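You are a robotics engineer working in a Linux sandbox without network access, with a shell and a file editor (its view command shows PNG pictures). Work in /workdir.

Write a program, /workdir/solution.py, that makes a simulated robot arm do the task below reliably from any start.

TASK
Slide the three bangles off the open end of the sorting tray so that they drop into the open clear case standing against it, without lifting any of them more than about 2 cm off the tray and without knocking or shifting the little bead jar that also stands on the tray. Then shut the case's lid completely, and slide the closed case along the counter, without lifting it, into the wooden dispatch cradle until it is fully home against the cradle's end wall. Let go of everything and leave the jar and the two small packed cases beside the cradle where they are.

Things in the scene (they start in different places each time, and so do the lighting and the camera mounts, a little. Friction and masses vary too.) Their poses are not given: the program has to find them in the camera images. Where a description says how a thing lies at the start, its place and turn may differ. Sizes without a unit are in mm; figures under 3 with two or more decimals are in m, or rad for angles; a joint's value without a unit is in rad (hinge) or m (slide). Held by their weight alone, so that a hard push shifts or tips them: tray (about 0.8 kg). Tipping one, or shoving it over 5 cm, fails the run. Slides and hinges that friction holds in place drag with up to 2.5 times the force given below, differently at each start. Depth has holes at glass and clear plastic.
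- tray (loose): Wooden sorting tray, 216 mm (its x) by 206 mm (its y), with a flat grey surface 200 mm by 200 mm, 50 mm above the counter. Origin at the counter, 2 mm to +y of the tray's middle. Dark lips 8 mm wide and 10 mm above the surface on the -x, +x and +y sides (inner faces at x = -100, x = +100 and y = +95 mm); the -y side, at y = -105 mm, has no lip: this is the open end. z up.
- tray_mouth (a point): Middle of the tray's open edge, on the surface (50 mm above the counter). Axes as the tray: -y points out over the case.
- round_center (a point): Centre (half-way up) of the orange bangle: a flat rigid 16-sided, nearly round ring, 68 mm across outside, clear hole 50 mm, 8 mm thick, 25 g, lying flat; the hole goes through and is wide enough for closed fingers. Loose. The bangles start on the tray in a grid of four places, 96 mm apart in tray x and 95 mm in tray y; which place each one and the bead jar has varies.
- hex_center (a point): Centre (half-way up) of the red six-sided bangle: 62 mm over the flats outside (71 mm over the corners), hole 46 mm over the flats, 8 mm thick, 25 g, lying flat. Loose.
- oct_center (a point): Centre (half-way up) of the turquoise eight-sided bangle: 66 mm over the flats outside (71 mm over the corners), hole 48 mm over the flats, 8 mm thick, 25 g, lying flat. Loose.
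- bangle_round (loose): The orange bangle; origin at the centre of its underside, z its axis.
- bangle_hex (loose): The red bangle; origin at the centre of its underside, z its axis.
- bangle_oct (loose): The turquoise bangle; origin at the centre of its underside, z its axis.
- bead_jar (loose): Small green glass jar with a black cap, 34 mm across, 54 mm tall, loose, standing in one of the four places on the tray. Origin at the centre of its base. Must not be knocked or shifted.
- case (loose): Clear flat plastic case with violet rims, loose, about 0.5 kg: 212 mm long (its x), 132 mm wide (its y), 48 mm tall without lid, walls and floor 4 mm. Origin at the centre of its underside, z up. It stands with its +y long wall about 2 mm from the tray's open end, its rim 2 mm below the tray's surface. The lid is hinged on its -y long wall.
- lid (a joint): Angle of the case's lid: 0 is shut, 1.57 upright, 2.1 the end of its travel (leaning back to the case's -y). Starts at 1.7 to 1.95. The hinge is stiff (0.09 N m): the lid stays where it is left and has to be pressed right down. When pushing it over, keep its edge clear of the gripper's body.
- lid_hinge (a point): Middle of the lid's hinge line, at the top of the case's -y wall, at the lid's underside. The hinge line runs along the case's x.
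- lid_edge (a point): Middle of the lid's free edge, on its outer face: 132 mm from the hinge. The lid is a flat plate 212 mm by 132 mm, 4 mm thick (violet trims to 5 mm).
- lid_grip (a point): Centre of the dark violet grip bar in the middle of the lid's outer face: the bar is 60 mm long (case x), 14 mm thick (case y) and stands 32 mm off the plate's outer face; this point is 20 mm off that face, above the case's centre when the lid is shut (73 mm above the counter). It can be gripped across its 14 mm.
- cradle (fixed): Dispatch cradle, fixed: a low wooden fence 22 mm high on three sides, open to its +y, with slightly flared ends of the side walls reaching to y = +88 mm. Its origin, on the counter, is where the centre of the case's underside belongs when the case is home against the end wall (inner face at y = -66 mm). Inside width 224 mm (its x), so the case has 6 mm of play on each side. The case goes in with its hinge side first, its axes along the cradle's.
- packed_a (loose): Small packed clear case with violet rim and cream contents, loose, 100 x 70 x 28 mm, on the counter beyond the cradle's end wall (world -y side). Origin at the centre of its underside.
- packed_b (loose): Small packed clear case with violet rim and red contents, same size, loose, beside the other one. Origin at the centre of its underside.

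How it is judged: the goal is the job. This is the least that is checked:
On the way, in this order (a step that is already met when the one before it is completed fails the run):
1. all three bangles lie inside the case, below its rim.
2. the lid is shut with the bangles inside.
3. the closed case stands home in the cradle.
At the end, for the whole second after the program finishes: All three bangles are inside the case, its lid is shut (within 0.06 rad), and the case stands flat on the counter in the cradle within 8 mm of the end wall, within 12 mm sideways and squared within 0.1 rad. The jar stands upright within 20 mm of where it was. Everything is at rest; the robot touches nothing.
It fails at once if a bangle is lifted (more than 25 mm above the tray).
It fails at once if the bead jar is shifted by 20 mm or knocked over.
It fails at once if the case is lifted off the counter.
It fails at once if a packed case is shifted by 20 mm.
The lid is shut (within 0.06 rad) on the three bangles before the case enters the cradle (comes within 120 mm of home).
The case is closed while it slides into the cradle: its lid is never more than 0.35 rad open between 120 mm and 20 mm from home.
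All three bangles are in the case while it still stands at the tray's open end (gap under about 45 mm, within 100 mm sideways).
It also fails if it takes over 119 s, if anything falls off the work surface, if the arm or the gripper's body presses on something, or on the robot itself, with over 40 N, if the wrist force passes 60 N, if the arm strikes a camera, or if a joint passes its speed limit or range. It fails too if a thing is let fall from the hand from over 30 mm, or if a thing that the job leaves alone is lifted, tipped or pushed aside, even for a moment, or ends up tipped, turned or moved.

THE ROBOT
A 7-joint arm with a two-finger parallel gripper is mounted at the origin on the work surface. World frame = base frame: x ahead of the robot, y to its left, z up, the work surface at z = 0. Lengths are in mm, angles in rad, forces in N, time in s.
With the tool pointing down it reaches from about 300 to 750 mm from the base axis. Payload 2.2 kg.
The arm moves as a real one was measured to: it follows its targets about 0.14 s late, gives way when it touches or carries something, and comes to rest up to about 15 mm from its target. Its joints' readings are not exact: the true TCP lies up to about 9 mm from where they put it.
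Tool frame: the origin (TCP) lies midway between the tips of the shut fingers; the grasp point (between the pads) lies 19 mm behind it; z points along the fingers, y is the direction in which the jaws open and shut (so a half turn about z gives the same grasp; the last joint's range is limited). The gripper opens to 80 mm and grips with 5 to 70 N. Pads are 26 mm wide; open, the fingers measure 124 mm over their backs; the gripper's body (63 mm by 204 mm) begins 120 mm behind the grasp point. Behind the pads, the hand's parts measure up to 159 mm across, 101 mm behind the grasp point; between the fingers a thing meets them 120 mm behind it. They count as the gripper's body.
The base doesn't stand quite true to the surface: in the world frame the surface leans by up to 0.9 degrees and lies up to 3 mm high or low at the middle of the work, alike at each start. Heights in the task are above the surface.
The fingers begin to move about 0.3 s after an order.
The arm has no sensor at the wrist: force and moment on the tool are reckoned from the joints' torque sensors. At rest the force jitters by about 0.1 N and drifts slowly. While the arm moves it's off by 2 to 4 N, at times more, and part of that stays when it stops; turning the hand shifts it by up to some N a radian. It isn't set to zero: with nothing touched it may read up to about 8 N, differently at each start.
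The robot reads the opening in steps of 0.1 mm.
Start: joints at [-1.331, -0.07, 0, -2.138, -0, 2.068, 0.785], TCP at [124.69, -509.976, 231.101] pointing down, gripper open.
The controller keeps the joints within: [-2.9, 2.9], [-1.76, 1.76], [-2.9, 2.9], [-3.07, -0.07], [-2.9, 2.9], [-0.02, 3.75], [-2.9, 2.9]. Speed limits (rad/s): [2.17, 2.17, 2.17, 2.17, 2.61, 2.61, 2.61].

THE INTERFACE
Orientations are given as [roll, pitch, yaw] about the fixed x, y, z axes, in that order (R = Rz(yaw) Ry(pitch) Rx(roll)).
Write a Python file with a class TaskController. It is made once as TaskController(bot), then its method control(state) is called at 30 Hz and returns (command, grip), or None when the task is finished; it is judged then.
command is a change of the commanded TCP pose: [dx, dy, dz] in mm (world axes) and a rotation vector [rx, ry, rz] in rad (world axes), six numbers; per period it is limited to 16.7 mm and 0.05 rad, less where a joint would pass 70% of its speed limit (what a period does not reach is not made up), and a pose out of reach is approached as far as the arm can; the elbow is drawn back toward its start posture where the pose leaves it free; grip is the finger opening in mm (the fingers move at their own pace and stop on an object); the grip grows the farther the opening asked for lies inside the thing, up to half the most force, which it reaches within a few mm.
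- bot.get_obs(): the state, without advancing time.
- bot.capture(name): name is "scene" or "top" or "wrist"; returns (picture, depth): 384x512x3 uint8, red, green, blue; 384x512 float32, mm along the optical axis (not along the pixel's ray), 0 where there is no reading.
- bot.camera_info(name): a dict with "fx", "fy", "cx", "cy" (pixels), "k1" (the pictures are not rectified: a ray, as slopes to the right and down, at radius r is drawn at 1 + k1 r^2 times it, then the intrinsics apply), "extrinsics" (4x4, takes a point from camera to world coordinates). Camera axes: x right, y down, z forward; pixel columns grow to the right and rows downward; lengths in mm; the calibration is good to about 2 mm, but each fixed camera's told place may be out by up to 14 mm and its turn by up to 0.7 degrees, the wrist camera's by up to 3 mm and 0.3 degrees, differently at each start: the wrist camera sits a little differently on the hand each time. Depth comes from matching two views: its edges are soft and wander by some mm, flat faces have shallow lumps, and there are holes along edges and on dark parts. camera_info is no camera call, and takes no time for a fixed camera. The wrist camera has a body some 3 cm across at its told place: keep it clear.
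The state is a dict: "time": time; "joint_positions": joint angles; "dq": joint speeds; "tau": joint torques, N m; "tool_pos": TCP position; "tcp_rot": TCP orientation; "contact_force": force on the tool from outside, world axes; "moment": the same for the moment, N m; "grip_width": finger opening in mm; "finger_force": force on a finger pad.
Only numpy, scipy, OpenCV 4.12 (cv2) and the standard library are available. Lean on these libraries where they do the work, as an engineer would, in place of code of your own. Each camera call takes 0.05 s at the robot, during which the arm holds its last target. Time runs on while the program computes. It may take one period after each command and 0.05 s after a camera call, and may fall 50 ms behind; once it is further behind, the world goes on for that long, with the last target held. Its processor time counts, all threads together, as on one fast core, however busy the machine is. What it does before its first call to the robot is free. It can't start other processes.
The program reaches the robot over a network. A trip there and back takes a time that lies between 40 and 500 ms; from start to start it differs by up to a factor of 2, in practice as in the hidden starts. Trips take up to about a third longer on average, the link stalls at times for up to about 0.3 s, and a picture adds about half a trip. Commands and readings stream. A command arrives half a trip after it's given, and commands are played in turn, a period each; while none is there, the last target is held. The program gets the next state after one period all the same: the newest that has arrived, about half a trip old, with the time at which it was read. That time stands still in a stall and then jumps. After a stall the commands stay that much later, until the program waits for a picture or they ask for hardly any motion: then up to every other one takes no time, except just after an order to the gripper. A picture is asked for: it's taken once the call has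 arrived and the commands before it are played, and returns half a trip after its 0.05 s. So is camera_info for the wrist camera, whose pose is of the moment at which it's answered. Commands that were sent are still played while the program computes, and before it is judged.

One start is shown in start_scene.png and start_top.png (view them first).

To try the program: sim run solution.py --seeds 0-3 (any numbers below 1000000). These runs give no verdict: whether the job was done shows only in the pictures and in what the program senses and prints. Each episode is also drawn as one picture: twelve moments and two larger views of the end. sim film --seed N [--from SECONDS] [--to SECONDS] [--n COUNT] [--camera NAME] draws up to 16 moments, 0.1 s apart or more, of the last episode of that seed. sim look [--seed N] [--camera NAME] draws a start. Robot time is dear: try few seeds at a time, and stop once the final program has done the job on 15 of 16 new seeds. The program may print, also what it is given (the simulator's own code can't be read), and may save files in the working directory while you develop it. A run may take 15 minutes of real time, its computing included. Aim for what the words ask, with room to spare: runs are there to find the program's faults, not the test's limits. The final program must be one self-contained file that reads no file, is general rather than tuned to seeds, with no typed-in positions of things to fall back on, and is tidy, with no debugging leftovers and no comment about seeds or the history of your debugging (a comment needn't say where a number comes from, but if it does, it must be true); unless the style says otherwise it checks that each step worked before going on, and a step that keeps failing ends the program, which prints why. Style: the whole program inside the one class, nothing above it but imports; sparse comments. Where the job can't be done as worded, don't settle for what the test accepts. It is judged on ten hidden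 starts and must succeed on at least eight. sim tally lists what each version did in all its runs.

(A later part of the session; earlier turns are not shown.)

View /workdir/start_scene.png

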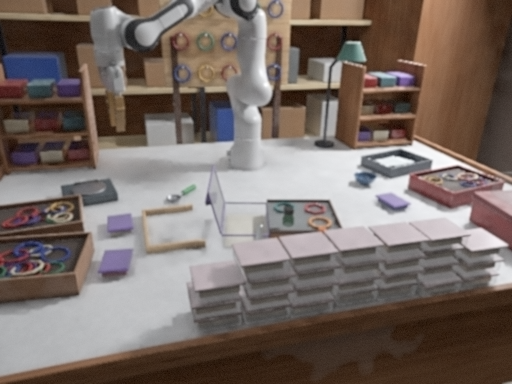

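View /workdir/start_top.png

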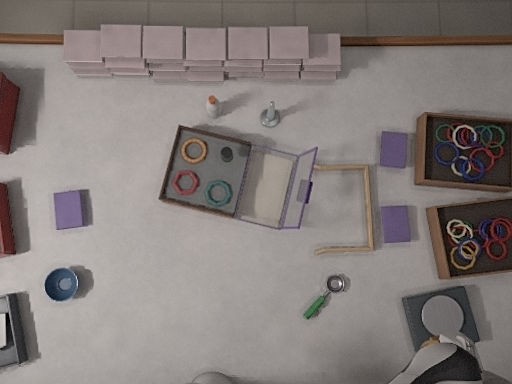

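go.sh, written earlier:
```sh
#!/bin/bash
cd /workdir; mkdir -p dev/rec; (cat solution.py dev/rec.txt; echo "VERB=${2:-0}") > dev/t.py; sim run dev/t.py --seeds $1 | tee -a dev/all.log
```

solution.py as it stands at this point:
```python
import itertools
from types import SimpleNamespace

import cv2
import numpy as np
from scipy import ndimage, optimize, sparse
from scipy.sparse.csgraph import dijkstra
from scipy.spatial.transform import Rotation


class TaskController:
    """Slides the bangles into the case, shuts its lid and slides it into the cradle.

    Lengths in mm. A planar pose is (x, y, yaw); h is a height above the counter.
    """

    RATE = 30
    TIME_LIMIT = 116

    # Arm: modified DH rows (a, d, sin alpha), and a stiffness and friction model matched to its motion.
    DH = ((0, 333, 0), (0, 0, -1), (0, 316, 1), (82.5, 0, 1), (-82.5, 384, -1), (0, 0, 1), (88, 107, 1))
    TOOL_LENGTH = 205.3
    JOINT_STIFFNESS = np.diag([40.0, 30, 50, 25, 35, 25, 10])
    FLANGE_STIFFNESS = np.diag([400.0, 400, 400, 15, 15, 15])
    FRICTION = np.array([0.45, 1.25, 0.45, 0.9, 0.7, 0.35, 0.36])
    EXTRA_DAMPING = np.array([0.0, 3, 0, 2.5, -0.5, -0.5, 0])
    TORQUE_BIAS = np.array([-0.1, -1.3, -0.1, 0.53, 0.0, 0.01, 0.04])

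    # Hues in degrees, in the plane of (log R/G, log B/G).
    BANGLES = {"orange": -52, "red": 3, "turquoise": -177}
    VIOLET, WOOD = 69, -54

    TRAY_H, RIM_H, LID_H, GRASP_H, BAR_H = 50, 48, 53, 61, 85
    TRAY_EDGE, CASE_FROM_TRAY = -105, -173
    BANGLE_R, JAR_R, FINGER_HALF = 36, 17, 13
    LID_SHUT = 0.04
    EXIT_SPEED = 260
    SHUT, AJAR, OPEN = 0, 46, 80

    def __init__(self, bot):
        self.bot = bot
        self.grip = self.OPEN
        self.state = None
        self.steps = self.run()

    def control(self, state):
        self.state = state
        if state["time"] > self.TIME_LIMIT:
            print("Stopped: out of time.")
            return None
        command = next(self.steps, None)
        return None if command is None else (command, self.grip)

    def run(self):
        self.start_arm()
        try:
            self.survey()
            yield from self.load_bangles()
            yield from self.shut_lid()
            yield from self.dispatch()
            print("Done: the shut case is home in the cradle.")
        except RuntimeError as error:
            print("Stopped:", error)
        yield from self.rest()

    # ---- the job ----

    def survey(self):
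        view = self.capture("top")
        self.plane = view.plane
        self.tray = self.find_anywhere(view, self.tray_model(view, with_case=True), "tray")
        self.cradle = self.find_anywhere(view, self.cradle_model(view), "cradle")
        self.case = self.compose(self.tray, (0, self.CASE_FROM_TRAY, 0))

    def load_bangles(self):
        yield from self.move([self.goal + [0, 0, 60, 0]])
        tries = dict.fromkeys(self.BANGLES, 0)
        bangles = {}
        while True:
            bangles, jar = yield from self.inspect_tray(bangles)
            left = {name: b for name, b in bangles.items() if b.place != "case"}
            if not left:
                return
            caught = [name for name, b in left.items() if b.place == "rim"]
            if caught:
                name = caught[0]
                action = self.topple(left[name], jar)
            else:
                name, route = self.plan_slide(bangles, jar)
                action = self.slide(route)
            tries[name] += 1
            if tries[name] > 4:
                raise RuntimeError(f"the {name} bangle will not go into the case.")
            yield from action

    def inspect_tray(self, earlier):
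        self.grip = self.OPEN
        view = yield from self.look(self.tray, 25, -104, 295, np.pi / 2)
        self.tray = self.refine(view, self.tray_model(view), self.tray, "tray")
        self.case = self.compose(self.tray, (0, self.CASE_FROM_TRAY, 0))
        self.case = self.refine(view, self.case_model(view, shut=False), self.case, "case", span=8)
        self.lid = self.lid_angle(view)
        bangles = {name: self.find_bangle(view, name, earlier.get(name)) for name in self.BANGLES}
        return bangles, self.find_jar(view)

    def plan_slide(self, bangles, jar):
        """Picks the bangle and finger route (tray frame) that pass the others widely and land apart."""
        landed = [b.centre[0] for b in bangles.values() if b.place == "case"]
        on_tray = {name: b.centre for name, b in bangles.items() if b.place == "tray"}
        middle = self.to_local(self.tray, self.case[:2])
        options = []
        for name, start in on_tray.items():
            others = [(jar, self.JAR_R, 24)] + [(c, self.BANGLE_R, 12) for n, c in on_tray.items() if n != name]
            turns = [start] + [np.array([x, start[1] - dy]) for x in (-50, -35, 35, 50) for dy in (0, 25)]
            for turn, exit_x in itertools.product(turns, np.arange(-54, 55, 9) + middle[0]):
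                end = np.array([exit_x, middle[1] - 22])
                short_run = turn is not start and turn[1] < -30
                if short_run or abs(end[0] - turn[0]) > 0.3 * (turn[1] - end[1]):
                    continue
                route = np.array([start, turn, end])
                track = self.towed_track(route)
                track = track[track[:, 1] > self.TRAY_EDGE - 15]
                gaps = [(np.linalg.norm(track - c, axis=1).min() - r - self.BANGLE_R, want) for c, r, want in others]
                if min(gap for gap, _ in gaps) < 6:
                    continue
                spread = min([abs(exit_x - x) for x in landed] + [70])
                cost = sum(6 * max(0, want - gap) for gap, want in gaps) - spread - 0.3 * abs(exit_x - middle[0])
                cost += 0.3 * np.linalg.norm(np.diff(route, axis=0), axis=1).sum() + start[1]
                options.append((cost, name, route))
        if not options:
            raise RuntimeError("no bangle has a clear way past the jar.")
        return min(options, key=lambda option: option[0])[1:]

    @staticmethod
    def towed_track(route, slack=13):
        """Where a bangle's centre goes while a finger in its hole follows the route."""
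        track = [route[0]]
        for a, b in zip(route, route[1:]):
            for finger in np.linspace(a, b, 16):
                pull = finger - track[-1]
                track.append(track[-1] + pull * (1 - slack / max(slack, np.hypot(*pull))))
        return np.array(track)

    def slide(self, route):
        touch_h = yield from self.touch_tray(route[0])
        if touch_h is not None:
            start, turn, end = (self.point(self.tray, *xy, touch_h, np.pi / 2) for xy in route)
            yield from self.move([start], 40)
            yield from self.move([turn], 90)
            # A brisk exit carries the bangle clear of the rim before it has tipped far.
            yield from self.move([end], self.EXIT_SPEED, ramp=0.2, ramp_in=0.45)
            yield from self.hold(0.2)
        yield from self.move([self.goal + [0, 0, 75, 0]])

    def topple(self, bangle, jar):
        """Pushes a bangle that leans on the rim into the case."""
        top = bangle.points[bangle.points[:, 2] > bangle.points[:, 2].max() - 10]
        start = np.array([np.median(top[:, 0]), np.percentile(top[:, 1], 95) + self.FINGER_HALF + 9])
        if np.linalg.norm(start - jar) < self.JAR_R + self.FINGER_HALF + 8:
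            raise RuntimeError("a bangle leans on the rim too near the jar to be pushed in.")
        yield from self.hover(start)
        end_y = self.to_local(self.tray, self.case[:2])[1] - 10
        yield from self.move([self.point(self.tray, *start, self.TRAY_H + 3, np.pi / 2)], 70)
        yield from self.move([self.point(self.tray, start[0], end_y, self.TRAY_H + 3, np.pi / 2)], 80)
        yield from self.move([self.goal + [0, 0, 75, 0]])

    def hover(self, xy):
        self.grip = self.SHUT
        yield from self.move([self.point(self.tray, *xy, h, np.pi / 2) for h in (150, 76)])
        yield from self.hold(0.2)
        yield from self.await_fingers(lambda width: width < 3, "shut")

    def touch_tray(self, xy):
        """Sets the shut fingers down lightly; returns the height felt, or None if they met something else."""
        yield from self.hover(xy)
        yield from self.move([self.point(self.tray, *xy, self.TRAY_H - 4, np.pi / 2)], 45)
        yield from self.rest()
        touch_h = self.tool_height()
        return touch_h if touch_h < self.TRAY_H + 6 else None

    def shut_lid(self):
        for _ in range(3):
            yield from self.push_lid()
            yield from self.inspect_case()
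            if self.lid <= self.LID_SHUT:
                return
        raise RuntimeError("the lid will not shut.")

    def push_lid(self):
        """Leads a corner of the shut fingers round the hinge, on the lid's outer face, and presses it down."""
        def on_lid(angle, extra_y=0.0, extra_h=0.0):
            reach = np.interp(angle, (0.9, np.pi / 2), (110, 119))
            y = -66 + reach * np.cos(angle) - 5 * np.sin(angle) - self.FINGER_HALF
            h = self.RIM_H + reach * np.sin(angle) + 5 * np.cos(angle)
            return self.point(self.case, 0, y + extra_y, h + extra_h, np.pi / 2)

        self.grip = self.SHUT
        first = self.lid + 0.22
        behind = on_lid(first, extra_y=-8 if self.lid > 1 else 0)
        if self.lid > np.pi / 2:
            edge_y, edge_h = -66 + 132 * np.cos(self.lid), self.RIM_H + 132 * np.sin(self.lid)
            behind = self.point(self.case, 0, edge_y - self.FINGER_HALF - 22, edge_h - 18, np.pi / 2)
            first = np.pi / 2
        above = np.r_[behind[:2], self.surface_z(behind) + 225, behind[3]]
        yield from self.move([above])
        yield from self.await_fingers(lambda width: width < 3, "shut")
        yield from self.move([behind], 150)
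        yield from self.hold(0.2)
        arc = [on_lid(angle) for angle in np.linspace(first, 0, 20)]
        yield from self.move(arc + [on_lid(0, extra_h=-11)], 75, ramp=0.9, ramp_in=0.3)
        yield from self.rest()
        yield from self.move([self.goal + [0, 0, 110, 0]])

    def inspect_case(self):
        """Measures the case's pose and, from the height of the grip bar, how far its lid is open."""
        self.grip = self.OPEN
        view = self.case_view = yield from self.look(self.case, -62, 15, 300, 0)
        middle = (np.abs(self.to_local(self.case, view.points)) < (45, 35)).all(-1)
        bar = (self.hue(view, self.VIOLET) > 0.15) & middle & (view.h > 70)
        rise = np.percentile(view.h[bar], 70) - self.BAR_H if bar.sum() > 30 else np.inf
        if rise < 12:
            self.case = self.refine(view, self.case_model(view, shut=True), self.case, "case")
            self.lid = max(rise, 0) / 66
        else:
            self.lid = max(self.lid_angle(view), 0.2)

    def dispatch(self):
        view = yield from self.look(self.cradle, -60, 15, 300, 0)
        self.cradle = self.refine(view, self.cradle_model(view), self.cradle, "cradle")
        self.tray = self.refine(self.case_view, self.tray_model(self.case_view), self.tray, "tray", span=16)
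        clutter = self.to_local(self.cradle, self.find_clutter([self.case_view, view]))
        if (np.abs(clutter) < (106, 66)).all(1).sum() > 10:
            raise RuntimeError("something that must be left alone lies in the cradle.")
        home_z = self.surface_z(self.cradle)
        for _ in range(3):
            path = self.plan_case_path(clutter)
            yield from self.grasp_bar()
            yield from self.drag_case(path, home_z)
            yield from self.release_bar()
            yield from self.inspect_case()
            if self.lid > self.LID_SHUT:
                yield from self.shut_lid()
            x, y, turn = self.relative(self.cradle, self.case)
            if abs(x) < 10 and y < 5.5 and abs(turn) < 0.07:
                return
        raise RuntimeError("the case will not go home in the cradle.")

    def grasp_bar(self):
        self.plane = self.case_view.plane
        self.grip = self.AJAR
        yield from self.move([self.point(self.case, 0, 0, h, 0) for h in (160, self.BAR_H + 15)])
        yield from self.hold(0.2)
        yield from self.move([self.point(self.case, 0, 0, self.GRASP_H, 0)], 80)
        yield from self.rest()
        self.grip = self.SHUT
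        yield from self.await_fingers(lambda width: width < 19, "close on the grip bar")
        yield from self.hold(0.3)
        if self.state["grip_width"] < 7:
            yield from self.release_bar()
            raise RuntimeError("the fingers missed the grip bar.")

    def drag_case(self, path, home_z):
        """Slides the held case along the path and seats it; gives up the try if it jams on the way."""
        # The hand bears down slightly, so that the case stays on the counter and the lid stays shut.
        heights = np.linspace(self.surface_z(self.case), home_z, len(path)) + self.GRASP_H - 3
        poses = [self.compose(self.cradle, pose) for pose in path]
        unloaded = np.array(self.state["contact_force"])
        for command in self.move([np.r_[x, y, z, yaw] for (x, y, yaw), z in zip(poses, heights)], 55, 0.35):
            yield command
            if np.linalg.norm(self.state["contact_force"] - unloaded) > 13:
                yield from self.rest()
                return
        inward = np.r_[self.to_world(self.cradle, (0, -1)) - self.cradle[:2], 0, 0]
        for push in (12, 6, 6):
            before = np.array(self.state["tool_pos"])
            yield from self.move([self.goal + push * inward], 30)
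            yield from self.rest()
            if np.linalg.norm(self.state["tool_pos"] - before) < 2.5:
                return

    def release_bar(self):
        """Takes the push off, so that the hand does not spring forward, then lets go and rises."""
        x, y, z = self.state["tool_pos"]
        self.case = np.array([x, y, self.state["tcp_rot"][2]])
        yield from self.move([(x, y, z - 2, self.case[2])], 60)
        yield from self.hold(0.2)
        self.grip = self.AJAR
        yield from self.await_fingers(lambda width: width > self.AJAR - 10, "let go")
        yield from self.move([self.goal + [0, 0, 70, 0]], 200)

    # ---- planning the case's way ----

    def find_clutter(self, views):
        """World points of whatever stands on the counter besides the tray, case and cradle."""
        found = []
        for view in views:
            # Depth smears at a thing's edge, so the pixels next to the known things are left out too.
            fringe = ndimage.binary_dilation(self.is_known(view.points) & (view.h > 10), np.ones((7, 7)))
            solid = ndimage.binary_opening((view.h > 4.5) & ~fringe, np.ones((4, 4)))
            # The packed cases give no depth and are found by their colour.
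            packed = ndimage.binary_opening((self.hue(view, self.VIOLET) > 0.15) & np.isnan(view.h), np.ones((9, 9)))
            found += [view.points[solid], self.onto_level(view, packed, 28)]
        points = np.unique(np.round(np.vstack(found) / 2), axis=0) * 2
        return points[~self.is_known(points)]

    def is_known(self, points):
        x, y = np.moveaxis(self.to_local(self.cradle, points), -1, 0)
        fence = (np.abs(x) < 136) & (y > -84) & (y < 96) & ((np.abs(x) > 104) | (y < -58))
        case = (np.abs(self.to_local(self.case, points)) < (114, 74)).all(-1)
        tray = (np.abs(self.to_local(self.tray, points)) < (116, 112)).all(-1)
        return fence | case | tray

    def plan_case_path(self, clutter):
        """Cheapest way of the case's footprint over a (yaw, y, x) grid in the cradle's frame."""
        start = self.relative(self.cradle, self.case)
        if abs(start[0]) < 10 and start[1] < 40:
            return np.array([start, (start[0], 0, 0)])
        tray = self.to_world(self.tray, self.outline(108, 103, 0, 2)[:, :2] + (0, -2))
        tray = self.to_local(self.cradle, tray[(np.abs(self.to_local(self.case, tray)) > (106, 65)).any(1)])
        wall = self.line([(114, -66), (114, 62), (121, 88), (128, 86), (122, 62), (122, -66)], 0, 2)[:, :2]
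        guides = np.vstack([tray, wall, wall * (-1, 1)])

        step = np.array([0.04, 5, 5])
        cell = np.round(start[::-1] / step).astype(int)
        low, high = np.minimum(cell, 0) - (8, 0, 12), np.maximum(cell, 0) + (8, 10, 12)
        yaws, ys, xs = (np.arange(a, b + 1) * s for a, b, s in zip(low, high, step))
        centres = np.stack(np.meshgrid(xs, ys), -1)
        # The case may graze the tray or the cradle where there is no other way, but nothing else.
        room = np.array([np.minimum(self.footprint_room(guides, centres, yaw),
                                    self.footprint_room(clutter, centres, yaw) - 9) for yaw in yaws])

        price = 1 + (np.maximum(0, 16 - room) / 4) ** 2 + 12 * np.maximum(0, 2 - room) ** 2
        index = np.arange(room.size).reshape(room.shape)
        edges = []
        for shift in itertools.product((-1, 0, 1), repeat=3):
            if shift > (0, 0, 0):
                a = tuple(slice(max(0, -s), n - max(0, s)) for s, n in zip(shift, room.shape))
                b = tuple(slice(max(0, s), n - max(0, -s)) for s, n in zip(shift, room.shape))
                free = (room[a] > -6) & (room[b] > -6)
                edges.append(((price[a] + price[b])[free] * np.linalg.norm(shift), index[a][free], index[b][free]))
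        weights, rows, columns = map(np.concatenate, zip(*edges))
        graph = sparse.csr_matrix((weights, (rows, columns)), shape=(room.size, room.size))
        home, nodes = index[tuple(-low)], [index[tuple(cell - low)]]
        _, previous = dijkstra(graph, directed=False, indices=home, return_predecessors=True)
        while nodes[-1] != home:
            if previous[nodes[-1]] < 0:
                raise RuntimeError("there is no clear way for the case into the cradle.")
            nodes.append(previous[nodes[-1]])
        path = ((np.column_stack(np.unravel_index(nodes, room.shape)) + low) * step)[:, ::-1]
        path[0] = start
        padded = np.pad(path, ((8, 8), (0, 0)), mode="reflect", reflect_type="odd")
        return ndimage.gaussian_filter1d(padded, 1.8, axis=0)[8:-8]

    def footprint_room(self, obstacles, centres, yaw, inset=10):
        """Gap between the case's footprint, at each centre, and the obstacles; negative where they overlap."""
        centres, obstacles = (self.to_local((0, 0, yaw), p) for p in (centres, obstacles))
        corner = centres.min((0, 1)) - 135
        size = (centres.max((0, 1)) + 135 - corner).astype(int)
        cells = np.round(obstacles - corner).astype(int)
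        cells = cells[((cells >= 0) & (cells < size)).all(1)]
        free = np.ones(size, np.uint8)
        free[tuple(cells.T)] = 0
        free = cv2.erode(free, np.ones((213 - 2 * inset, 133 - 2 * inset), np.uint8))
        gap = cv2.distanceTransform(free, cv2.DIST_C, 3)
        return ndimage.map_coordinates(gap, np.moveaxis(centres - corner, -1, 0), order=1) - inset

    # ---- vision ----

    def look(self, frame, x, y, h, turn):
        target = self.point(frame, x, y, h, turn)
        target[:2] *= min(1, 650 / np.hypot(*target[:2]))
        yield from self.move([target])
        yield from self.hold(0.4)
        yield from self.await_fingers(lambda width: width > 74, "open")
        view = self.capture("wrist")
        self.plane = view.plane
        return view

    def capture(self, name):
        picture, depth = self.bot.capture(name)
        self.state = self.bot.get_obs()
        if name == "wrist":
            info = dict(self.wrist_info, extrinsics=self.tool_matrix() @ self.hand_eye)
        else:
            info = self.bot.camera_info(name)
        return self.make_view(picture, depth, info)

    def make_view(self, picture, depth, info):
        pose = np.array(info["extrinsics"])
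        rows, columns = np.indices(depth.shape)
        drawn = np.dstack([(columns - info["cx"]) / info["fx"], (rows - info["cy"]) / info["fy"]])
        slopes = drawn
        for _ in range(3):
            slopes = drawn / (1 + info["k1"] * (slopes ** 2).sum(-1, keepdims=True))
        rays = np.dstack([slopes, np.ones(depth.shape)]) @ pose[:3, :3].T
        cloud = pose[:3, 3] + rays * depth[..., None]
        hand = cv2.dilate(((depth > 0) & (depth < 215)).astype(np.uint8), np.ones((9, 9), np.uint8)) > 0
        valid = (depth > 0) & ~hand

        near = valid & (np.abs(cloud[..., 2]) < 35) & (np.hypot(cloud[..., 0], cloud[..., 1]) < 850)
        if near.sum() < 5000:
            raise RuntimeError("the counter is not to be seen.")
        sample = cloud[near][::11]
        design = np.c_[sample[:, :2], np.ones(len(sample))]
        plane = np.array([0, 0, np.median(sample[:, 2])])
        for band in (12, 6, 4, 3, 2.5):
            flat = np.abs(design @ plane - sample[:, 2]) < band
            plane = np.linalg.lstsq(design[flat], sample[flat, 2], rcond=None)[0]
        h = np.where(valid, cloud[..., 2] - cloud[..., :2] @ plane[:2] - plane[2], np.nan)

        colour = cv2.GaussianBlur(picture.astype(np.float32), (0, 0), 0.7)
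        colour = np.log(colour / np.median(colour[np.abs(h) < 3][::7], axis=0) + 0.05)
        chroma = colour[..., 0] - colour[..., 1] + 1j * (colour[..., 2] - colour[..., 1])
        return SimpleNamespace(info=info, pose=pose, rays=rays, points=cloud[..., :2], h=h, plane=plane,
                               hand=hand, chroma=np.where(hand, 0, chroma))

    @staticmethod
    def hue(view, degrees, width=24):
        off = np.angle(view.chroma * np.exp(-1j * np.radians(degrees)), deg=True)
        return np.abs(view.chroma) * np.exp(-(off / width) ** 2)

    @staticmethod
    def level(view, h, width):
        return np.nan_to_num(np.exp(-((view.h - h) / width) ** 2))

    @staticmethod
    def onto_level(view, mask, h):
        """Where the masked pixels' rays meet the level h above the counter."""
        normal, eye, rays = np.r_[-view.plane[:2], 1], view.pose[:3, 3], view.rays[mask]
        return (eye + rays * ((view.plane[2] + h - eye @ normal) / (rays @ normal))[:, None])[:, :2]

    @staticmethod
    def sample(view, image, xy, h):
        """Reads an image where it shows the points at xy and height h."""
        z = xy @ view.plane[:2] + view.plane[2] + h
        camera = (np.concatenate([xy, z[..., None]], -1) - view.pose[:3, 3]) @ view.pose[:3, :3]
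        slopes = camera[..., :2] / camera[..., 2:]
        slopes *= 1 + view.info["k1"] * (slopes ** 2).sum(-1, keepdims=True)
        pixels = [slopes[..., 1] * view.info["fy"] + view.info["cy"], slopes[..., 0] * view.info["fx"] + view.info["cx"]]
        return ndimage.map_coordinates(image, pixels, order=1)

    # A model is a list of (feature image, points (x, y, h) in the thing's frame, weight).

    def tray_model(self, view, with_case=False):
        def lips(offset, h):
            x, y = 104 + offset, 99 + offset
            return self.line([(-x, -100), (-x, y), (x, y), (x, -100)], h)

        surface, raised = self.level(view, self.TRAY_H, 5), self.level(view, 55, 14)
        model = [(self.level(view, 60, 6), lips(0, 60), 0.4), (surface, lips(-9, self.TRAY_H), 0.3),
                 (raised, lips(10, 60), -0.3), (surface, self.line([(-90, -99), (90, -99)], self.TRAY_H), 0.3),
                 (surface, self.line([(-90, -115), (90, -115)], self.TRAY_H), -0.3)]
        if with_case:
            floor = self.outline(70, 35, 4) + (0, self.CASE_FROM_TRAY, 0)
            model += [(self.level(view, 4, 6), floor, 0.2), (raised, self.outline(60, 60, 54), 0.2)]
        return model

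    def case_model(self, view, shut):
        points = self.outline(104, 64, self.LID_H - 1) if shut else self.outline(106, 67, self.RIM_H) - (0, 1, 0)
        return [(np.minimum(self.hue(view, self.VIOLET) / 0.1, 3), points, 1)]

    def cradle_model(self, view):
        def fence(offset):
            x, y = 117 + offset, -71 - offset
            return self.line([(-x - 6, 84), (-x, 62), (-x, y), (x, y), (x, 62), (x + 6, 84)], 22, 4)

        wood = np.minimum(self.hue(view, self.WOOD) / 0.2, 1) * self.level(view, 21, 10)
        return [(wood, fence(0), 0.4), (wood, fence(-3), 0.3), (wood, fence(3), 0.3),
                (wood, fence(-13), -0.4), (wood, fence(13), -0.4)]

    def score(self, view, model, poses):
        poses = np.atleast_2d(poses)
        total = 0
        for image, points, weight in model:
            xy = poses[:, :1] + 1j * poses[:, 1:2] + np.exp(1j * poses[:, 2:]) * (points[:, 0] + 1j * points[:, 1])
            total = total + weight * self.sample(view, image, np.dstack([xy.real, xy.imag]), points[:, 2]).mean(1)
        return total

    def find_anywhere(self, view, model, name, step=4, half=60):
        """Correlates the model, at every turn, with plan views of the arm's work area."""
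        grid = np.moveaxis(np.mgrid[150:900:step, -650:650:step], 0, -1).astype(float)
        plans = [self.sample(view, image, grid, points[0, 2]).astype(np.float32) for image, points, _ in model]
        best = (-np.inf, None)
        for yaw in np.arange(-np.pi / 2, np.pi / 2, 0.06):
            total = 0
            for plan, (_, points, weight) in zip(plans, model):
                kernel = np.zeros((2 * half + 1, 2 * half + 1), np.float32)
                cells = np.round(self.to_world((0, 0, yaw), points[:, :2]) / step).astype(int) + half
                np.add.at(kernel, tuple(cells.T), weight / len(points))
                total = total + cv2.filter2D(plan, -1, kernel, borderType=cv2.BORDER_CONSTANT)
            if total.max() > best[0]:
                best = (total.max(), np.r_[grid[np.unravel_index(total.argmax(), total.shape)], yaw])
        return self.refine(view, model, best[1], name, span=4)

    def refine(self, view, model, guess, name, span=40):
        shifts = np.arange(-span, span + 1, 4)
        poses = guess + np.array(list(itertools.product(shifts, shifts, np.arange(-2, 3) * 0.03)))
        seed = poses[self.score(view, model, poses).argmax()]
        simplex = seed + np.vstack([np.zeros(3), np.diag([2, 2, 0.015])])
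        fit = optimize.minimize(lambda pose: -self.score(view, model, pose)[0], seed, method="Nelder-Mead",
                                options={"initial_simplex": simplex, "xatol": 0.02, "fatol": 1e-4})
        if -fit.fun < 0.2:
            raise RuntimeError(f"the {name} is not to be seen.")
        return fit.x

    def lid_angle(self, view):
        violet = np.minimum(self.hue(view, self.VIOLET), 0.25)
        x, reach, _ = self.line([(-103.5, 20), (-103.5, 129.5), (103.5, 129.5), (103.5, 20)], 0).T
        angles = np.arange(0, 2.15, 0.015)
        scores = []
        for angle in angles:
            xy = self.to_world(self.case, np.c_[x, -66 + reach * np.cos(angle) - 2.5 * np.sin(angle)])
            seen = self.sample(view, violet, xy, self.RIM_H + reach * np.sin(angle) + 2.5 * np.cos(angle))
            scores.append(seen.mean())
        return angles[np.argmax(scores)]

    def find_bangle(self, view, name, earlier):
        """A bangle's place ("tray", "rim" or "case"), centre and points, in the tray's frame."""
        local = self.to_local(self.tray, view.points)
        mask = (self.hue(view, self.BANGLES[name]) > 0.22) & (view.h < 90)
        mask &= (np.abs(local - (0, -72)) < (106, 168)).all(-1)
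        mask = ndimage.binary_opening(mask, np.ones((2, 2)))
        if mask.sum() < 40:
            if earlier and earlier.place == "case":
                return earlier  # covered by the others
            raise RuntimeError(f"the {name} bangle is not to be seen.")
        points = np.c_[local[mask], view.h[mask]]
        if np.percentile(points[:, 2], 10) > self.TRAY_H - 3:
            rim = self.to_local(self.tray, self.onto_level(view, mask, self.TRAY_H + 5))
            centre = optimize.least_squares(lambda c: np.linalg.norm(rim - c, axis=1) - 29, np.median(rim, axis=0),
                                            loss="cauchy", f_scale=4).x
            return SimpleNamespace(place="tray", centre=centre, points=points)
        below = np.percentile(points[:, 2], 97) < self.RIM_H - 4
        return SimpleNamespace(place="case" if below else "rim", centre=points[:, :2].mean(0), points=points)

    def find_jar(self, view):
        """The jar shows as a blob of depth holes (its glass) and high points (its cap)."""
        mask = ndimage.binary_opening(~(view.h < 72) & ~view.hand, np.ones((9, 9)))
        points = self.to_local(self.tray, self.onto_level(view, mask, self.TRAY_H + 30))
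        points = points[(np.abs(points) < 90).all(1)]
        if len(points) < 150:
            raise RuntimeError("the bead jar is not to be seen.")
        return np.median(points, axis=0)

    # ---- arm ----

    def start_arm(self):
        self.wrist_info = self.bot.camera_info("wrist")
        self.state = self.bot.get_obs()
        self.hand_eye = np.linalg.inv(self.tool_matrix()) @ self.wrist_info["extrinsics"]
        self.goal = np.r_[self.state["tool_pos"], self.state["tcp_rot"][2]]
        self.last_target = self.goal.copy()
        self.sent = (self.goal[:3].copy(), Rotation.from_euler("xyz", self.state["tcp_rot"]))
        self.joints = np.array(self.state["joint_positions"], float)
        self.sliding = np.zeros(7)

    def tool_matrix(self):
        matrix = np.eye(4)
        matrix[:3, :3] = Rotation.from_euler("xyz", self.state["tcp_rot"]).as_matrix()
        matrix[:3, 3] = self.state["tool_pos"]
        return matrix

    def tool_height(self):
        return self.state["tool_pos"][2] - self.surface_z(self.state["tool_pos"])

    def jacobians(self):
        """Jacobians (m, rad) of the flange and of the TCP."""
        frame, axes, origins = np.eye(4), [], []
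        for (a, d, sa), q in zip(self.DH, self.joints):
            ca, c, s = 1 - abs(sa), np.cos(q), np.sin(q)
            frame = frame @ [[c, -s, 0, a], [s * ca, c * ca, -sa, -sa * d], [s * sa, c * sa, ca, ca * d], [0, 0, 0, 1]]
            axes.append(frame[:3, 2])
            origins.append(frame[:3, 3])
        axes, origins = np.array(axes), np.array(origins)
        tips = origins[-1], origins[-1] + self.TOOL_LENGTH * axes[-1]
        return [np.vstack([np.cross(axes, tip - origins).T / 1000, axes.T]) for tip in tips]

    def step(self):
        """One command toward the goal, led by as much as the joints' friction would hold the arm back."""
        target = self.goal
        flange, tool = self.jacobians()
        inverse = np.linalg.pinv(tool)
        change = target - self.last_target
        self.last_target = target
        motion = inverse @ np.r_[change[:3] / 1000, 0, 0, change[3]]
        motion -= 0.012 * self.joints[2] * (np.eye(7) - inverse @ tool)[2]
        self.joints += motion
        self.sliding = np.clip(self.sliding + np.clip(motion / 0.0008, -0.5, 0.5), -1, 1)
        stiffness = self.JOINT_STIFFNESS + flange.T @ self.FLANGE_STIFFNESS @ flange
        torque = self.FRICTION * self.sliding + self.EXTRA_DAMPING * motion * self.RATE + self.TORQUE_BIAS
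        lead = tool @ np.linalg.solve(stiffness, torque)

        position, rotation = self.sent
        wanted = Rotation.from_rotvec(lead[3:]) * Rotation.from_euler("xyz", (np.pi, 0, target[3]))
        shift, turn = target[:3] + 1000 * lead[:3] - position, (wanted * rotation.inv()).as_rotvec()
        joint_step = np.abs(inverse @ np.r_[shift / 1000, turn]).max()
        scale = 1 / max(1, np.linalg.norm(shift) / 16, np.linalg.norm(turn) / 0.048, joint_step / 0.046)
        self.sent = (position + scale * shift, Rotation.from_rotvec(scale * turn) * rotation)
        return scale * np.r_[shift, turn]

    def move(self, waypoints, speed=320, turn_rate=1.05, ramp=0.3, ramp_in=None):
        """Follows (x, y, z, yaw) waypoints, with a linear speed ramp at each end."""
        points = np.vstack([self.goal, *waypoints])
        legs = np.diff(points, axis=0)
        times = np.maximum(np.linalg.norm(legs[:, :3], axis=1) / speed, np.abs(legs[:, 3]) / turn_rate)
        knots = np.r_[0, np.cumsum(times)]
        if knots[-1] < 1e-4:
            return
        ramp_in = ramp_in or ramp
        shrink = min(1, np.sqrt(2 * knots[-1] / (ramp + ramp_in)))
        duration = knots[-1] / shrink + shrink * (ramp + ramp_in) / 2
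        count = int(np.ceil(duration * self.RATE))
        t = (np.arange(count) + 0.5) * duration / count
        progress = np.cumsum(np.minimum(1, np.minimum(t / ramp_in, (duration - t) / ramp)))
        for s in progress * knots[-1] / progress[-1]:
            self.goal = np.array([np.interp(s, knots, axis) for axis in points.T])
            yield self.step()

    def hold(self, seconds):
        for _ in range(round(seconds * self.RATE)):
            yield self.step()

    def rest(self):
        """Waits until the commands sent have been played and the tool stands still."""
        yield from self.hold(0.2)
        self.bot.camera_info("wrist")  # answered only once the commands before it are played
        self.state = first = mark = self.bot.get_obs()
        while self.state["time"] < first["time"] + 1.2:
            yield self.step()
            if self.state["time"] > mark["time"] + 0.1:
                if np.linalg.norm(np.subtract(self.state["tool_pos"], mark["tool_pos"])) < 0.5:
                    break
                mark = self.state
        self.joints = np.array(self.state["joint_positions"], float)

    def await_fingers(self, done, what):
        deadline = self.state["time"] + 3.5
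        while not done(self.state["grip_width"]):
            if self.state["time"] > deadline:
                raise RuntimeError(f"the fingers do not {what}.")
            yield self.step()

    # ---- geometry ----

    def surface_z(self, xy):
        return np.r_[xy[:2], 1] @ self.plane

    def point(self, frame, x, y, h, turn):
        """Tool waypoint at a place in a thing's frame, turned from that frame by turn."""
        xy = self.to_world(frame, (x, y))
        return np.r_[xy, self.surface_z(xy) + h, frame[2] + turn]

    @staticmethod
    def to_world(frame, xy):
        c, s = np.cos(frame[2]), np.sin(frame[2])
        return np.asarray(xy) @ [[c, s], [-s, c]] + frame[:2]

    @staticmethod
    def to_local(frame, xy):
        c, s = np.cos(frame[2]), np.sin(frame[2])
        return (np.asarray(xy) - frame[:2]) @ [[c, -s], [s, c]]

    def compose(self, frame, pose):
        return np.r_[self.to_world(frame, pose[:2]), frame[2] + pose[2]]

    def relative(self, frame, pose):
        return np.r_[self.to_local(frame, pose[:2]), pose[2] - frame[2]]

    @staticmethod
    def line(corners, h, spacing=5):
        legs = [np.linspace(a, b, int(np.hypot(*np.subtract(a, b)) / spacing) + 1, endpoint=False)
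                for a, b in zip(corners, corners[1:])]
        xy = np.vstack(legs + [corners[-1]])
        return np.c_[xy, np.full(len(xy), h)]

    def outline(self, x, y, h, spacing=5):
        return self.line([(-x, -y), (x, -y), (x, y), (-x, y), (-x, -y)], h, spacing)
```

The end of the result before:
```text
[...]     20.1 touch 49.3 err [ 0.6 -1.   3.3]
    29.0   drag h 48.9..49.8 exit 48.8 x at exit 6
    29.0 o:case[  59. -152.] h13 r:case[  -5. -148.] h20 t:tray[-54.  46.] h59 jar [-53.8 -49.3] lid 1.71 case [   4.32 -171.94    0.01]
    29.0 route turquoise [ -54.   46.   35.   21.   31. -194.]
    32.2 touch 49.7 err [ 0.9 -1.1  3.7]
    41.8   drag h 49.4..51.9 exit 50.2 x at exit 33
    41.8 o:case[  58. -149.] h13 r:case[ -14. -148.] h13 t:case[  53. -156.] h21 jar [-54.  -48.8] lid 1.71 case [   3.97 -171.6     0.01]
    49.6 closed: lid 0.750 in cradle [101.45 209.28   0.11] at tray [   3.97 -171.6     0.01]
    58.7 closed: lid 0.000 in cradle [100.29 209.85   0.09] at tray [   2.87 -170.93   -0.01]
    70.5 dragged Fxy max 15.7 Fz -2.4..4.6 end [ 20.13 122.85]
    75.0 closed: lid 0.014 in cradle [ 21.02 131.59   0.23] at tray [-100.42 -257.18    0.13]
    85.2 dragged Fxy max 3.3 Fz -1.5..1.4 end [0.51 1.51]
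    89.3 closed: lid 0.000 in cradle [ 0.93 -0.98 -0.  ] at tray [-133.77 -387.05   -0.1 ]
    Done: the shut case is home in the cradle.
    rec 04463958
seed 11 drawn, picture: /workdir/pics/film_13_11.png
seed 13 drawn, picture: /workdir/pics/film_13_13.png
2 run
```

```bash
cd /workdir && python3 - <<'E'
s=open('solution.py').read()
s=s.replace("    EXIT_SPEED = 260\n","").replace('''            # A brisk exit carries the bangle clear of the rim before it has tipped far.
            yield from self.move([end], self.EXIT_SPEED, ramp=0.2, ramp_in=0.45)
''','''            yield from self.move([end], 170)
''')
open('solution.py','w').write(s)
E
cat > dev/fault.txt <<'E'
_B2=TaskController
class TaskController(_B2):
    ns=0
    def slide(s,route):
        s.ns+=1
        y={1:-112,3:-122,4:-119,5:-124}.get(s.ns)
        if y and route[1][1]>-80:
            route=route.copy(); k=(y-route[1][1])/(route[2][1]-route[1][1]); route[2]=route[1]+k*(route[2]-route[1])
        yield from super().slide(route)
    def shut_lid(s):
        raise RuntimeError('end of test'); yield
E
(cat solution.py dev/rec.txt; echo VERB=0; cat dev/fault.txt) > dev/tf.py; sim run dev/tf.py --seeds 6,7
```

```text
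seed 6: ran (38.69 s, 2.9 s of it while the program computed)
  peaks (forces smoothed over 0.04 s; joint_speed as a share of its limit): {'wrist_N': 9.95, 'joint_speed': 0.3}
  printed:
    0.5 tray [574.16  47.81] -0.209 d [ 0.16 -2.19] score 0.97
    0.5 cradle [ 540.8 -299.8] 0.019 d [-1.2 -1.8] score 0.49
    6.4 o:tray[ 51. -58.] h59 r:tray[43. 38.] h59 t:tray[-53.  47.] h60 jar [-43.1 -51.6] lid 1.72 case [  -2.19 -171.3    -0.  ]
    6.4 route orange [  51.  -58.   51.  -58.   52. -193.]
    9.5 touch 50.3 err [ 0.5 -3.2  4.3]
    13.0 o:case[  55. -147.] h13 r:tray[43. 39.] h59 t:tray[-54.  48.] h60 jar [-43.6 -51.3] lid 1.72 case [  -2.34 -170.82    0.01]
    13.0 route red [  43.   39.   50.   14.    7. -193.]
    16.6 touch 51.4 err [ 0.7 -1.6  5.4]
    21.9   drag h 51.2..51.8 exit 51.3 x at exit 22
    21.9 o:case[  62. -152.] h13 r:rim[  19. -137.] h55 t:tray[-53.  44.] h60 jar [-43.1 -54.9] lid 1.74 case [  -0.57 -173.37    0.01]
    27.9 o:case[  59. -151.] h13 r:case[  14. -147.] h23 t:tray[-53.  46.] h60 jar [-43.7 -53.1] lid 1.72 case [  -1.83 -172.66    0.01]
    27.9 route turquoise [ -53.   46.   35.   21.   34. -195.]
    31.1 touch 51.4 err [ 0.9 -1.1  5.4]
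    36.4 o:case[  64. -151.] h13 r:case[  22. -148.] h23 t:case[  24. -149.] h32 jar [-42.2 -54. ] lid 1.75 case [  -0.25 -172.91    0.01]
    Stopped: end of test
    rec 0411cef9
seed 7: ran (33.23 s, 2.83 s of it while the program computed)
  peaks (forces smoothed over 0.04 s; joint_speed as a share of its limit): {'wrist_N': 9.59, 'joint_speed': 0.44}
  printed:
    0.5 tray [474.59 244.96] 0.250 d [ 0.59 -1.04] score 0.94
    0.5 cradle [ 486.27 -200.88] 0.004 d [0.27 1.12] score 0.65
    7.1 o:tray[-49. -60.] h59 r:tray[-51.  52.] h59 t:tray[46. 48.] h59 jar [ 51.7 -56.1] lid 1.81 case [   1.8  -171.94   -0.  ]
    7.1 route orange [ -49.  -60.  -49.  -60.  -52. -194.]
    10.2 touch 48.7 err [ 1.3 -1.4  2.7]
    14.0 o:case[ -42. -148.] h13 r:tray[-51.  55.] h59 t:tray[46. 50.] h59 jar [ 51.3 -53.1] lid 1.84 case [   0.76 -169.46   -0.01]
    14.0 route red [ -51.   55.  -50.   30.   10. -191.]
    17.3 touch 50.1 err [ 1.8 -1.5  4.1]
    22.3   drag h 50.4..51.8 exit 51.7 x at exit -7
    22.3 o:case[ -46. -149.] h13 r:case[ -13. -145.] h24 t:tray[46. 50.] h59 jar [ 51.2 -54.5] lid 1.80 case [   1.3  -169.92    0.  ]
    22.3 route turquoise [  46.   50.  -35.   25.  -53. -192.]
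    25.5 touch 49.9 err [ 1.8 -1.9  3.9]
    31.0 o:case[ -35. -143.] h15 r:case[  -7. -144.] h21 t:case[ -46. -148.] h31 jar [ 51.4 -53.4] lid 1.80 case [   1.68 -169.56    0.01]
    Stopped: end of test
    rec 04783960
seed 6 drawn, picture: /workdir/pics/film_15_6.png
seed 7 drawn, picture: /workdir/pics/film_15_7.png
2 run
```

```bash
cd /workdir && dev/go.sh 100-107 | grep -v route
```

```text
seed 100: ran (70.58 s, 4.0 s of it while the program computed)
  peaks (forces smoothed over 0.04 s; joint_speed as a share of its limit): {'wrist_N': 11.99, 'joint_speed': 0.41}
  printed:
    0.6 tray [505.7   96.58] -0.010 d [-0.3  -1.42] score 0.94
    0.6 cradle [ 595.67 -345.42] 0.050 d [1.67 0.58] score 0.54
    7.2 o:tray[-46.  43.] h59 r:tray[55. 42.] h59 t:tray[-32. -57.] h60 jar [ 51.  -56.9] lid 1.91 case [  -0.3  -170.79   -0.  ]
    10.4 touch 51.8 err [ 0.8 -1.1  5.8]
    14.5   drag h 52.4..52.5 exit 52.4 x at exit -42
    14.5 o:tray[-46.  43.] h60 r:tray[54. 42.] h59 t:case[ -50. -163.] h13 jar [ 50.1 -56.8] lid 1.89 case [  -0.96 -170.18    0.  ]
    17.8 touch 52.8 err [ 1.3 -1.4  6.8]
    22.9   drag h 53.4..54.8 exit 54.6 x at exit -8
    22.9 o:case[  -4. -155.] h22 r:tray[54. 39.] h59 t:case[ -62. -167.] h13 jar [ 50.  -61.1] lid 1.91 case [  -1.45 -174.58   -0.01]
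    26.2 touch 52.6 err [ 1.1 -1.6  6.6]
    32.2   drag h 53.0..53.6 exit 53.1 x at exit -35
    32.2 o:case[   2. -167.] h21 r:rim[ -29. -135.] h57 t:case[ -68. -171.] h13 jar [ 50.1 -61.7] lid 1.86 case [  -0.4  -175.22    0.02]
    38.4 o:case[  -0. -161.] h21 r:case[ -28. -147.] h33 t:case[ -73. -163.] h13 jar [ 49.8 -58.3] lid 1.86 case [  -0.63 -172.3     0.01]
    48.8 closed: lid 0.002 in cradle [-74.16 286.27  -0.07] at tray [  -1.96 -169.5    -0.  ]
    64.3 dragged Fxy max 3.7 Fz -1.3..1.6 end [1.05 0.1 ]
    68.4 closed: lid 0.002 in cradle [-0.25 -0.79 -0.01] at tray [ 100.39 -442.59    0.05]
    Done: the shut case is home in the cradle.
    rec 046db7cf
seed 101: ran (62.44 s, 3.65 s of it while the program computed)
  peaks (forces smoothed over 0.04 s; joint_speed as a share of its limit): {'wrist_N': 7.91, 'joint_speed': 0.42}
  printed:
    0.6 tray [624.55 156.66] 0.200 d [-1.45 -1.34] score 0.97
    0.6 cradle [ 487.03 -262.01] -0.068 d [ 1.03 -0.01] score 0.58
    7.3 o:tray[-48.  35.] h59 r:tray[-51. -49.] h59 t:tray[ 49. -48.] h59 jar [46.7 39.8] lid 1.86 case [  -4.43 -170.93   -0.01]
    10.9 touch 48.4 err [ 0.4 -1.3  2.4]
    14.8   drag h 48.5..48.8 exit 48.5 x at exit 50
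    14.8 o:tray[-48.  36.] h59 r:tray[-51. -47.] h59 t:case[  61. -148.] h13 jar [46.5 41.6] lid 1.88 case [  -3.5  -169.32    0.01]
    18.0 touch 48.2 err [ 0.8 -1.3  2.2]
    21.9   drag h 48.5..49.1 exit 49.0 x at exit -54
    21.9 o:tray[-48.  35.] h59 r:case[ -53. -149.] h13 t:case[  61. -143.] h13 jar [46.8 41.3] lid 1.86 case [  -3.71 -169.65    0.01]
    25.1 touch 49.3 err [ 1.2 -1.7  3.3]
    29.7   drag h 49.9..50.3 exit 50.0 x at exit -10
    29.7 o:case[  -8. -149.] h22 r:case[ -57. -151.] h13 t:case[  61. -146.] h13 jar [46.3 40.1] lid 1.84 case [  -3.25 -171.07    0.01]
    40.0 closed: lid 0.000 in cradle [155.29 258.69   0.27] at tray [  -5.38 -167.12   -0.  ]
    56.2 dragged Fxy max 4.6 Fz -4.2..0.5 end [0.44 0.26]
    60.3 closed: lid 0.000 in cradle [-1.02 -0.33  0.  ] at tray [-225.26 -381.99   -0.26]
    Done: the shut case is home in the cradle.
    rec 048aef58
seed 102: ran (62.11 s, 3.62 s of it while the program computed)
  peaks (forces smoothed over 0.04 s; joint_speed as a share of its limit): {'wrist_N': 13.42, 'joint_speed': 0.44}
  printed:
    0.4 tray [495.06 221.23] -0.193 d [ 1.06 -0.77] score 0.94
    0.4 cradle [ 410.44 -198.82] 0.004 d [ 0.44 -0.82] score 0.61
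    6.8 o:tray[51. 48.] h59 r:tray[-45.  41.] h59 t:tray[-25. -60.] h59 jar [ 53.4 -59.1] lid 1.74 case [   1.61 -172.7    -0.  ]
    9.9 touch 52.9 err [ 1.3 -1.2  6.9]
    14.2   drag h 53.5..53.7 exit 53.8 x at exit -36
    14.2 o:tray[51. 51.] h59 r:tray[-45.  43.] h59 t:case[ -39. -148.] h13 jar [ 53.3 -56.6] lid 1.74 case [   0.72 -169.9    -0.01]
    17.3 touch 54.1 err [ 1.7 -1.3  8.1]
    22.6   drag h 54.5..54.8 exit 54.7 x at exit -7
    22.6 o:tray[51. 51.] h59 r:case[  -0. -147.] h22 t:case[ -46. -150.] h13 jar [ 53.7 -55.9] lid 1.74 case [   1.22 -169.69    0.  ]
    25.7 touch 54.6 err [ 1.6 -1.7  8.6]
    31.6   drag h 55.2..55.6 exit 55.4 x at exit -27
    31.6 o:case[ -29. -150.] h33 r:case[   4. -146.] h22 t:case[ -57. -134.] h13 jar [ 54.4 -55.1] lid 1.77 case [   0.78 -168.28    0.  ]
    41.7 closed: lid 0.002 in cradle [ 45.08 240.88  -0.21] at tray [   2.62 -167.65   -0.01]
    55.9 dragged Fxy max 4.4 Fz -3.1..0.9 end [0.88 0.54]
    60.0 closed: lid 0.003 in cradle [-2.12 -0.11  0.  ] at tray [  -3.04 -431.97    0.21]
    Done: the shut case is home in the cradle.
    rec 043d9ff2
seed 103: ran (62.39 s, 3.33 s of it while the program computed)
  peaks (forces smoothed over 0.04 s; joint_speed as a share of its limit): {'wrist_N': 11.49, 'joint_speed': 0.38}
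  printed:
    0.5 tray [462.35 197.16] -0.062 d [ 0.35 -0.84] score 0.91
    0.5 cradle [ 547.66 -229.88] 0.035 d [1.66 0.12] score 0.68
    6.8 o:tray[45. 34.] h59 r:tray[ 51. -57.] h59 t:tray[-49.  45.] h59 jar [-44.1 -59.6] lid 1.75 case [   3.25 -171.45    0.  ]
    9.9 touch 50.5 err [ 1.  -1.1  4.5]
    13.9   drag h 50.8..51.1 exit 50.8 x at exit 56
    13.9 o:tray[45. 35.] h59 r:case[  41. -150.] h13 t:tray[-49.  47.] h59 jar [-44.6 -58.6] lid 1.72 case [   2.82 -171.31    0.02]
    17.1 touch 52.0 err [ 1.4 -1.6  6. ]
    22.5   drag h 52.2..52.7 exit 52.7 x at exit 20
    22.5 o:case[  24. -163.] h21 r:case[  42. -150.] h13 t:tray[-49.  47.] h59 jar [-44.9 -57.9] lid 1.77 case [   2.42 -170.66   -0.  ]
    25.7 touch 52.3 err [ 1.7 -1.5  6.4]
    31.5   drag h 52.3..54.8 exit 52.6 x at exit 51
    31.5 o:case[  22. -160.] h21 r:case[  44. -151.] h13 t:case[  49. -158.] h36 jar [-44.8 -59.5] lid 1.72 case [   3.12 -172.76    0.03]
    41.5 closed: lid 0.003 in cradle [-86.71 232.98  -0.14] at tray [   0.12 -171.15   -0.01]
    56.2 dragged Fxy max 4.2 Fz -0.4..2.4 end [1.15 0.75]
    60.2 closed: lid 0.003 in cradle [-0.54 -1.42 -0.01] at tray [ 124.74 -421.5     0.13]
    Done: the shut case is home in the cradle.
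    rec 048ee240
seed 104: ran (58.83 s, 3.14 s of it while the program computed)
  peaks (forces smoothed over 0.04 s; joint_speed as a share of its limit): {'wrist_N': 10.06, 'joint_speed': 0.4}
  printed:
    0.4 tray [478.61 125.1 ] 0.103 d [ 0.61 -0.9 ] score 0.96
    0.4 cradle [ 578.6  -320.23] 0.092 d [0.6  1.77] score 0.68
    6.4 o:tray[-49. -51.] h59 r:tray[46. 38.] h59 t:tray[ 50. -50.] h59 jar [-45.8  46.6] lid 1.74 case [   3.23 -171.05    0.  ]
    9.5 touch 49.5 err [ 0.8 -1.4  3.5]
    13.4   drag h 50.3..51.3 exit 51.5 x at exit -49
    13.4 o:case[ -41. -154.] h13 r:tray[46. 39.] h59 t:tray[ 49. -49.] h59 jar [-46.5  46.6] lid 1.77 case [   0.8  -169.64    0.  ]
    16.5 touch 50.4 err [ 0.8 -1.1  4.4]
    20.4   drag h 51.1..51.7 exit 51.6 x at exit 53
    20.4 o:case[ -40. -155.] h13 r:tray[47. 38.] h59 t:case[  53. -163.] h13 jar [-45.7  46. ] lid 1.75 case [   0.93 -171.27   -0.  ]
    23.6 touch 50.3 err [ 1.1 -1.5  4.3]
    28.1   drag h 50.4..50.7 exit 50.4 x at exit 22
    28.1 o:case[ -44. -156.] h13 r:case[  23. -148.] h21 t:case[  58. -159.] h13 jar [-45.7  46.2] lid 1.75 case [   0.6 -171.     0. ]
    38.0 closed: lid 0.000 in cradle [-43.15 268.59  -0.02] at tray [   0.5  -168.46   -0.01]
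    52.8 dragged Fxy max 2.8 Fz -2.5..1.1 end [ 1.18 -1.18]
    56.8 closed: lid 0.000 in cradle [ 0.15 -1.5  -0.  ] at tray [  58.47 -456.24    0.01]
    Done: the shut case is home in the cradle.
    rec 047e3eb0
seed 105: ran (58.53 s, 3.47 s of it while the program computed)
  peaks (forces smoothed over 0.04 s; joint_speed as a share of its limit): {'wrist_N': 10.72, 'joint_speed': 0.47}
  printed:
    0.4 tray [623.1   57.59] -0.553 d [ 1.1  -0.41] score 0.96
    0.4 cradle [ 569.22 -344.43] -0.037 d [-0.78  1.57] score 0.65
    6.0 o:tray[-49. -59.] h59 r:tray[48. 40.] h59 t:tray[ 50. -58.] h59 jar [-52.8  37.9] lid 1.91 case [   2.94 -172.91    0.  ]
    9.2 touch 51.2 err [ 0.7 -1.4  5.2]
    13.5   drag h 51.6..51.7 exit 51.6 x at exit -49
    13.5 o:case[ -47. -148.] h13 r:tray[48. 41.] h59 t:tray[ 50. -57.] h59 jar [-52.5  39.9] lid 1.88 case [   2.4  -171.41    0.  ]
    16.6 touch 51.0 err [ 0.4 -0.3  5. ]
    20.5   drag h 51.1..51.4 exit 50.9 x at exit 55
    20.5 o:case[ -48. -150.] h13 r:tray[48. 39.] h59 t:case[  55. -152.] h13 jar [-52.8  38.1] lid 1.89 case [   0.97 -173.16   -0.01]
    23.8 touch 51.5 err [ 0.4 -0.3  5.5]
    28.4   drag h 51.5..52.0 exit 51.6 x at exit 23
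    28.4 o:case[ -47. -148.] h13 r:case[  25. -150.] h23 t:case[  64. -151.] h13 jar [-52.9  38.8] lid 1.89 case [   2.72 -171.52   -0.  ]
    38.4 closed: lid 0.002 in cradle [-49.69 226.65  -0.5 ] at tray [   2.75 -172.15   -0.  ]
    52.6 dragged Fxy max 2.0 Fz -1.3..1.5 end [1.23 0.6 ]
    56.5 closed: lid 0.006 in cradle [-2.01 -1.79  0.  ] at tray [ 160.64 -377.31    0.5 ]
    Done: the shut case is home in the cradle.
    rec 0465cea3
seed 106: ran (24.51 s, 2.72 s of it while the program computed)
  peaks (forces smoothed over 0.04 s; joint_speed as a share of its limit): {'wrist_N': 10.67, 'joint_speed': 0.43}
  printed:
    0.5 tray [459.13  87.09] 0.328 d [1.13 1.09] score 0.98
    0.5 cradle [ 537.83 -340.74] -0.022 d [-0.17  1.26] score 0.62
    7.4 o:tray[50. 41.] h59 r:tray[ 46. -58.] h59 t:tray[-43. -57.] h60 jar [-43.5  38.8] lid 1.86 case [  -0.07 -171.51    0.  ]
    10.6 touch 51.2 err [ 0.8 -0.9  5.2]
    14.7   drag h 52.9..53.5 exit 53.0 x at exit 51
    14.7 o:tray[50. 39.] h60 r:case[  56. -149.] h13 t:tray[-44. -58.] h60 jar [-43.6  39.1] lid 1.88 case [  -0.51 -173.12    0.01]
    17.9 touch 50.9 err [ 0.8 -1.4  4.9]
    22.2   drag h 52.8..53.7 exit 53.3 x at exit -49
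    Stopped: the turquoise bangle is not to be seen.
    rec 0474dd15
seed 107: ran (62.4 s, 3.76 s of it while the program computed)
  peaks (forces smoothed over 0.04 s; joint_speed as a share of its limit): {'wrist_N': 13.06, 'joint_speed': 0.39}
  printed:
    0.7 tray [439.96 212.93] 0.457 d [ 1.96 -1.07] score 0.94
    0.7 cradle [ 440.68 -253.78] -0.087 d [-1.32  0.22] score 0.57
    8.0 o:tray[-53.  34.] h59 r:tray[-43. -60.] h59 t:tray[47. 39.] h60 jar [ 44.5 -52.3] lid 1.95 case [   1.74 -173.17    0.01]
    11.3 touch 52.3 err [ 1.5 -1.4  6.3]
    15.5   drag h 53.7..54.6 exit 54.6 x at exit -46
    15.5 o:tray[-54.  35.] h60 r:rim[ -36. -138.] h55 t:tray[47. 40.] h60 jar [ 43.6 -51.4] lid 1.92 case [   0.32 -172.36    0.01]
    24.7 o:tray[-27. -33.] h59 r:rim[ -36. -130.] h56 t:tray[47. 40.] h60 jar [ 44.7 -51.9] lid 1.91 case [   0.53 -170.82    0.02]
    33.6 o:tray[-27. -32.] h60 r:rim[ -36. -131.] h56 t:tray[47. 40.] h60 jar [ 44.6 -52.3] lid 1.92 case [  -0.54 -170.24    0.01]
    42.8 o:tray[-19. -52.] h59 r:case[ -37. -142.] h14 t:tray[47. 42.] h60 jar [ 43.1 -49.6] lid 1.93 case [  -1.76 -167.61    0.01]
    46.2 touch 52.3 err [ 1.3 -1.2  6.3]
    50.5   drag h 54.3..55.0 exit 54.4 x at exit 1
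    50.5 o:case[   7. -152.] h21 r:case[ -42. -140.] h14 t:tray[47. 42.] h60 jar [ 44.3 -50.1] lid 1.92 case [  -1.26 -168.27    0.  ]
    53.8 touch 53.4 err [ 1.8 -1.5  7.4]
    60.0   drag h 53.9..55.5 exit 55.5 x at exit -49
    60.0 o:case[  16. -155.] h21 r:rim[ -52. -139.] h57 t:rim[ -42. -124.] h59 jar [ 43.7 -49.8] lid 1.91 case [  -1.72 -168.95    0.02]
    Stopped: the red bangle will not go into the case.
    rec 03d84601
seed 100 drawn, picture: /workdir/pics/film_23_100.png
seed 101 drawn, picture: /workdir/pics/film_23_101.png
seed 102 drawn, picture: /workdir/pics/film_23_102.png
seed 103 drawn, picture: /workdir/pics/film_23_103.png
seed 104 drawn, picture: /workdir/pics/film_23_104.png
seed 105 drawn, picture: /workdir/pics/film_23_105.png
seed 106 drawn, picture: /workdir/pics/film_23_106.png
seed 107 drawn, picture: /workdir/pics/film_23_107.png
8 run
```

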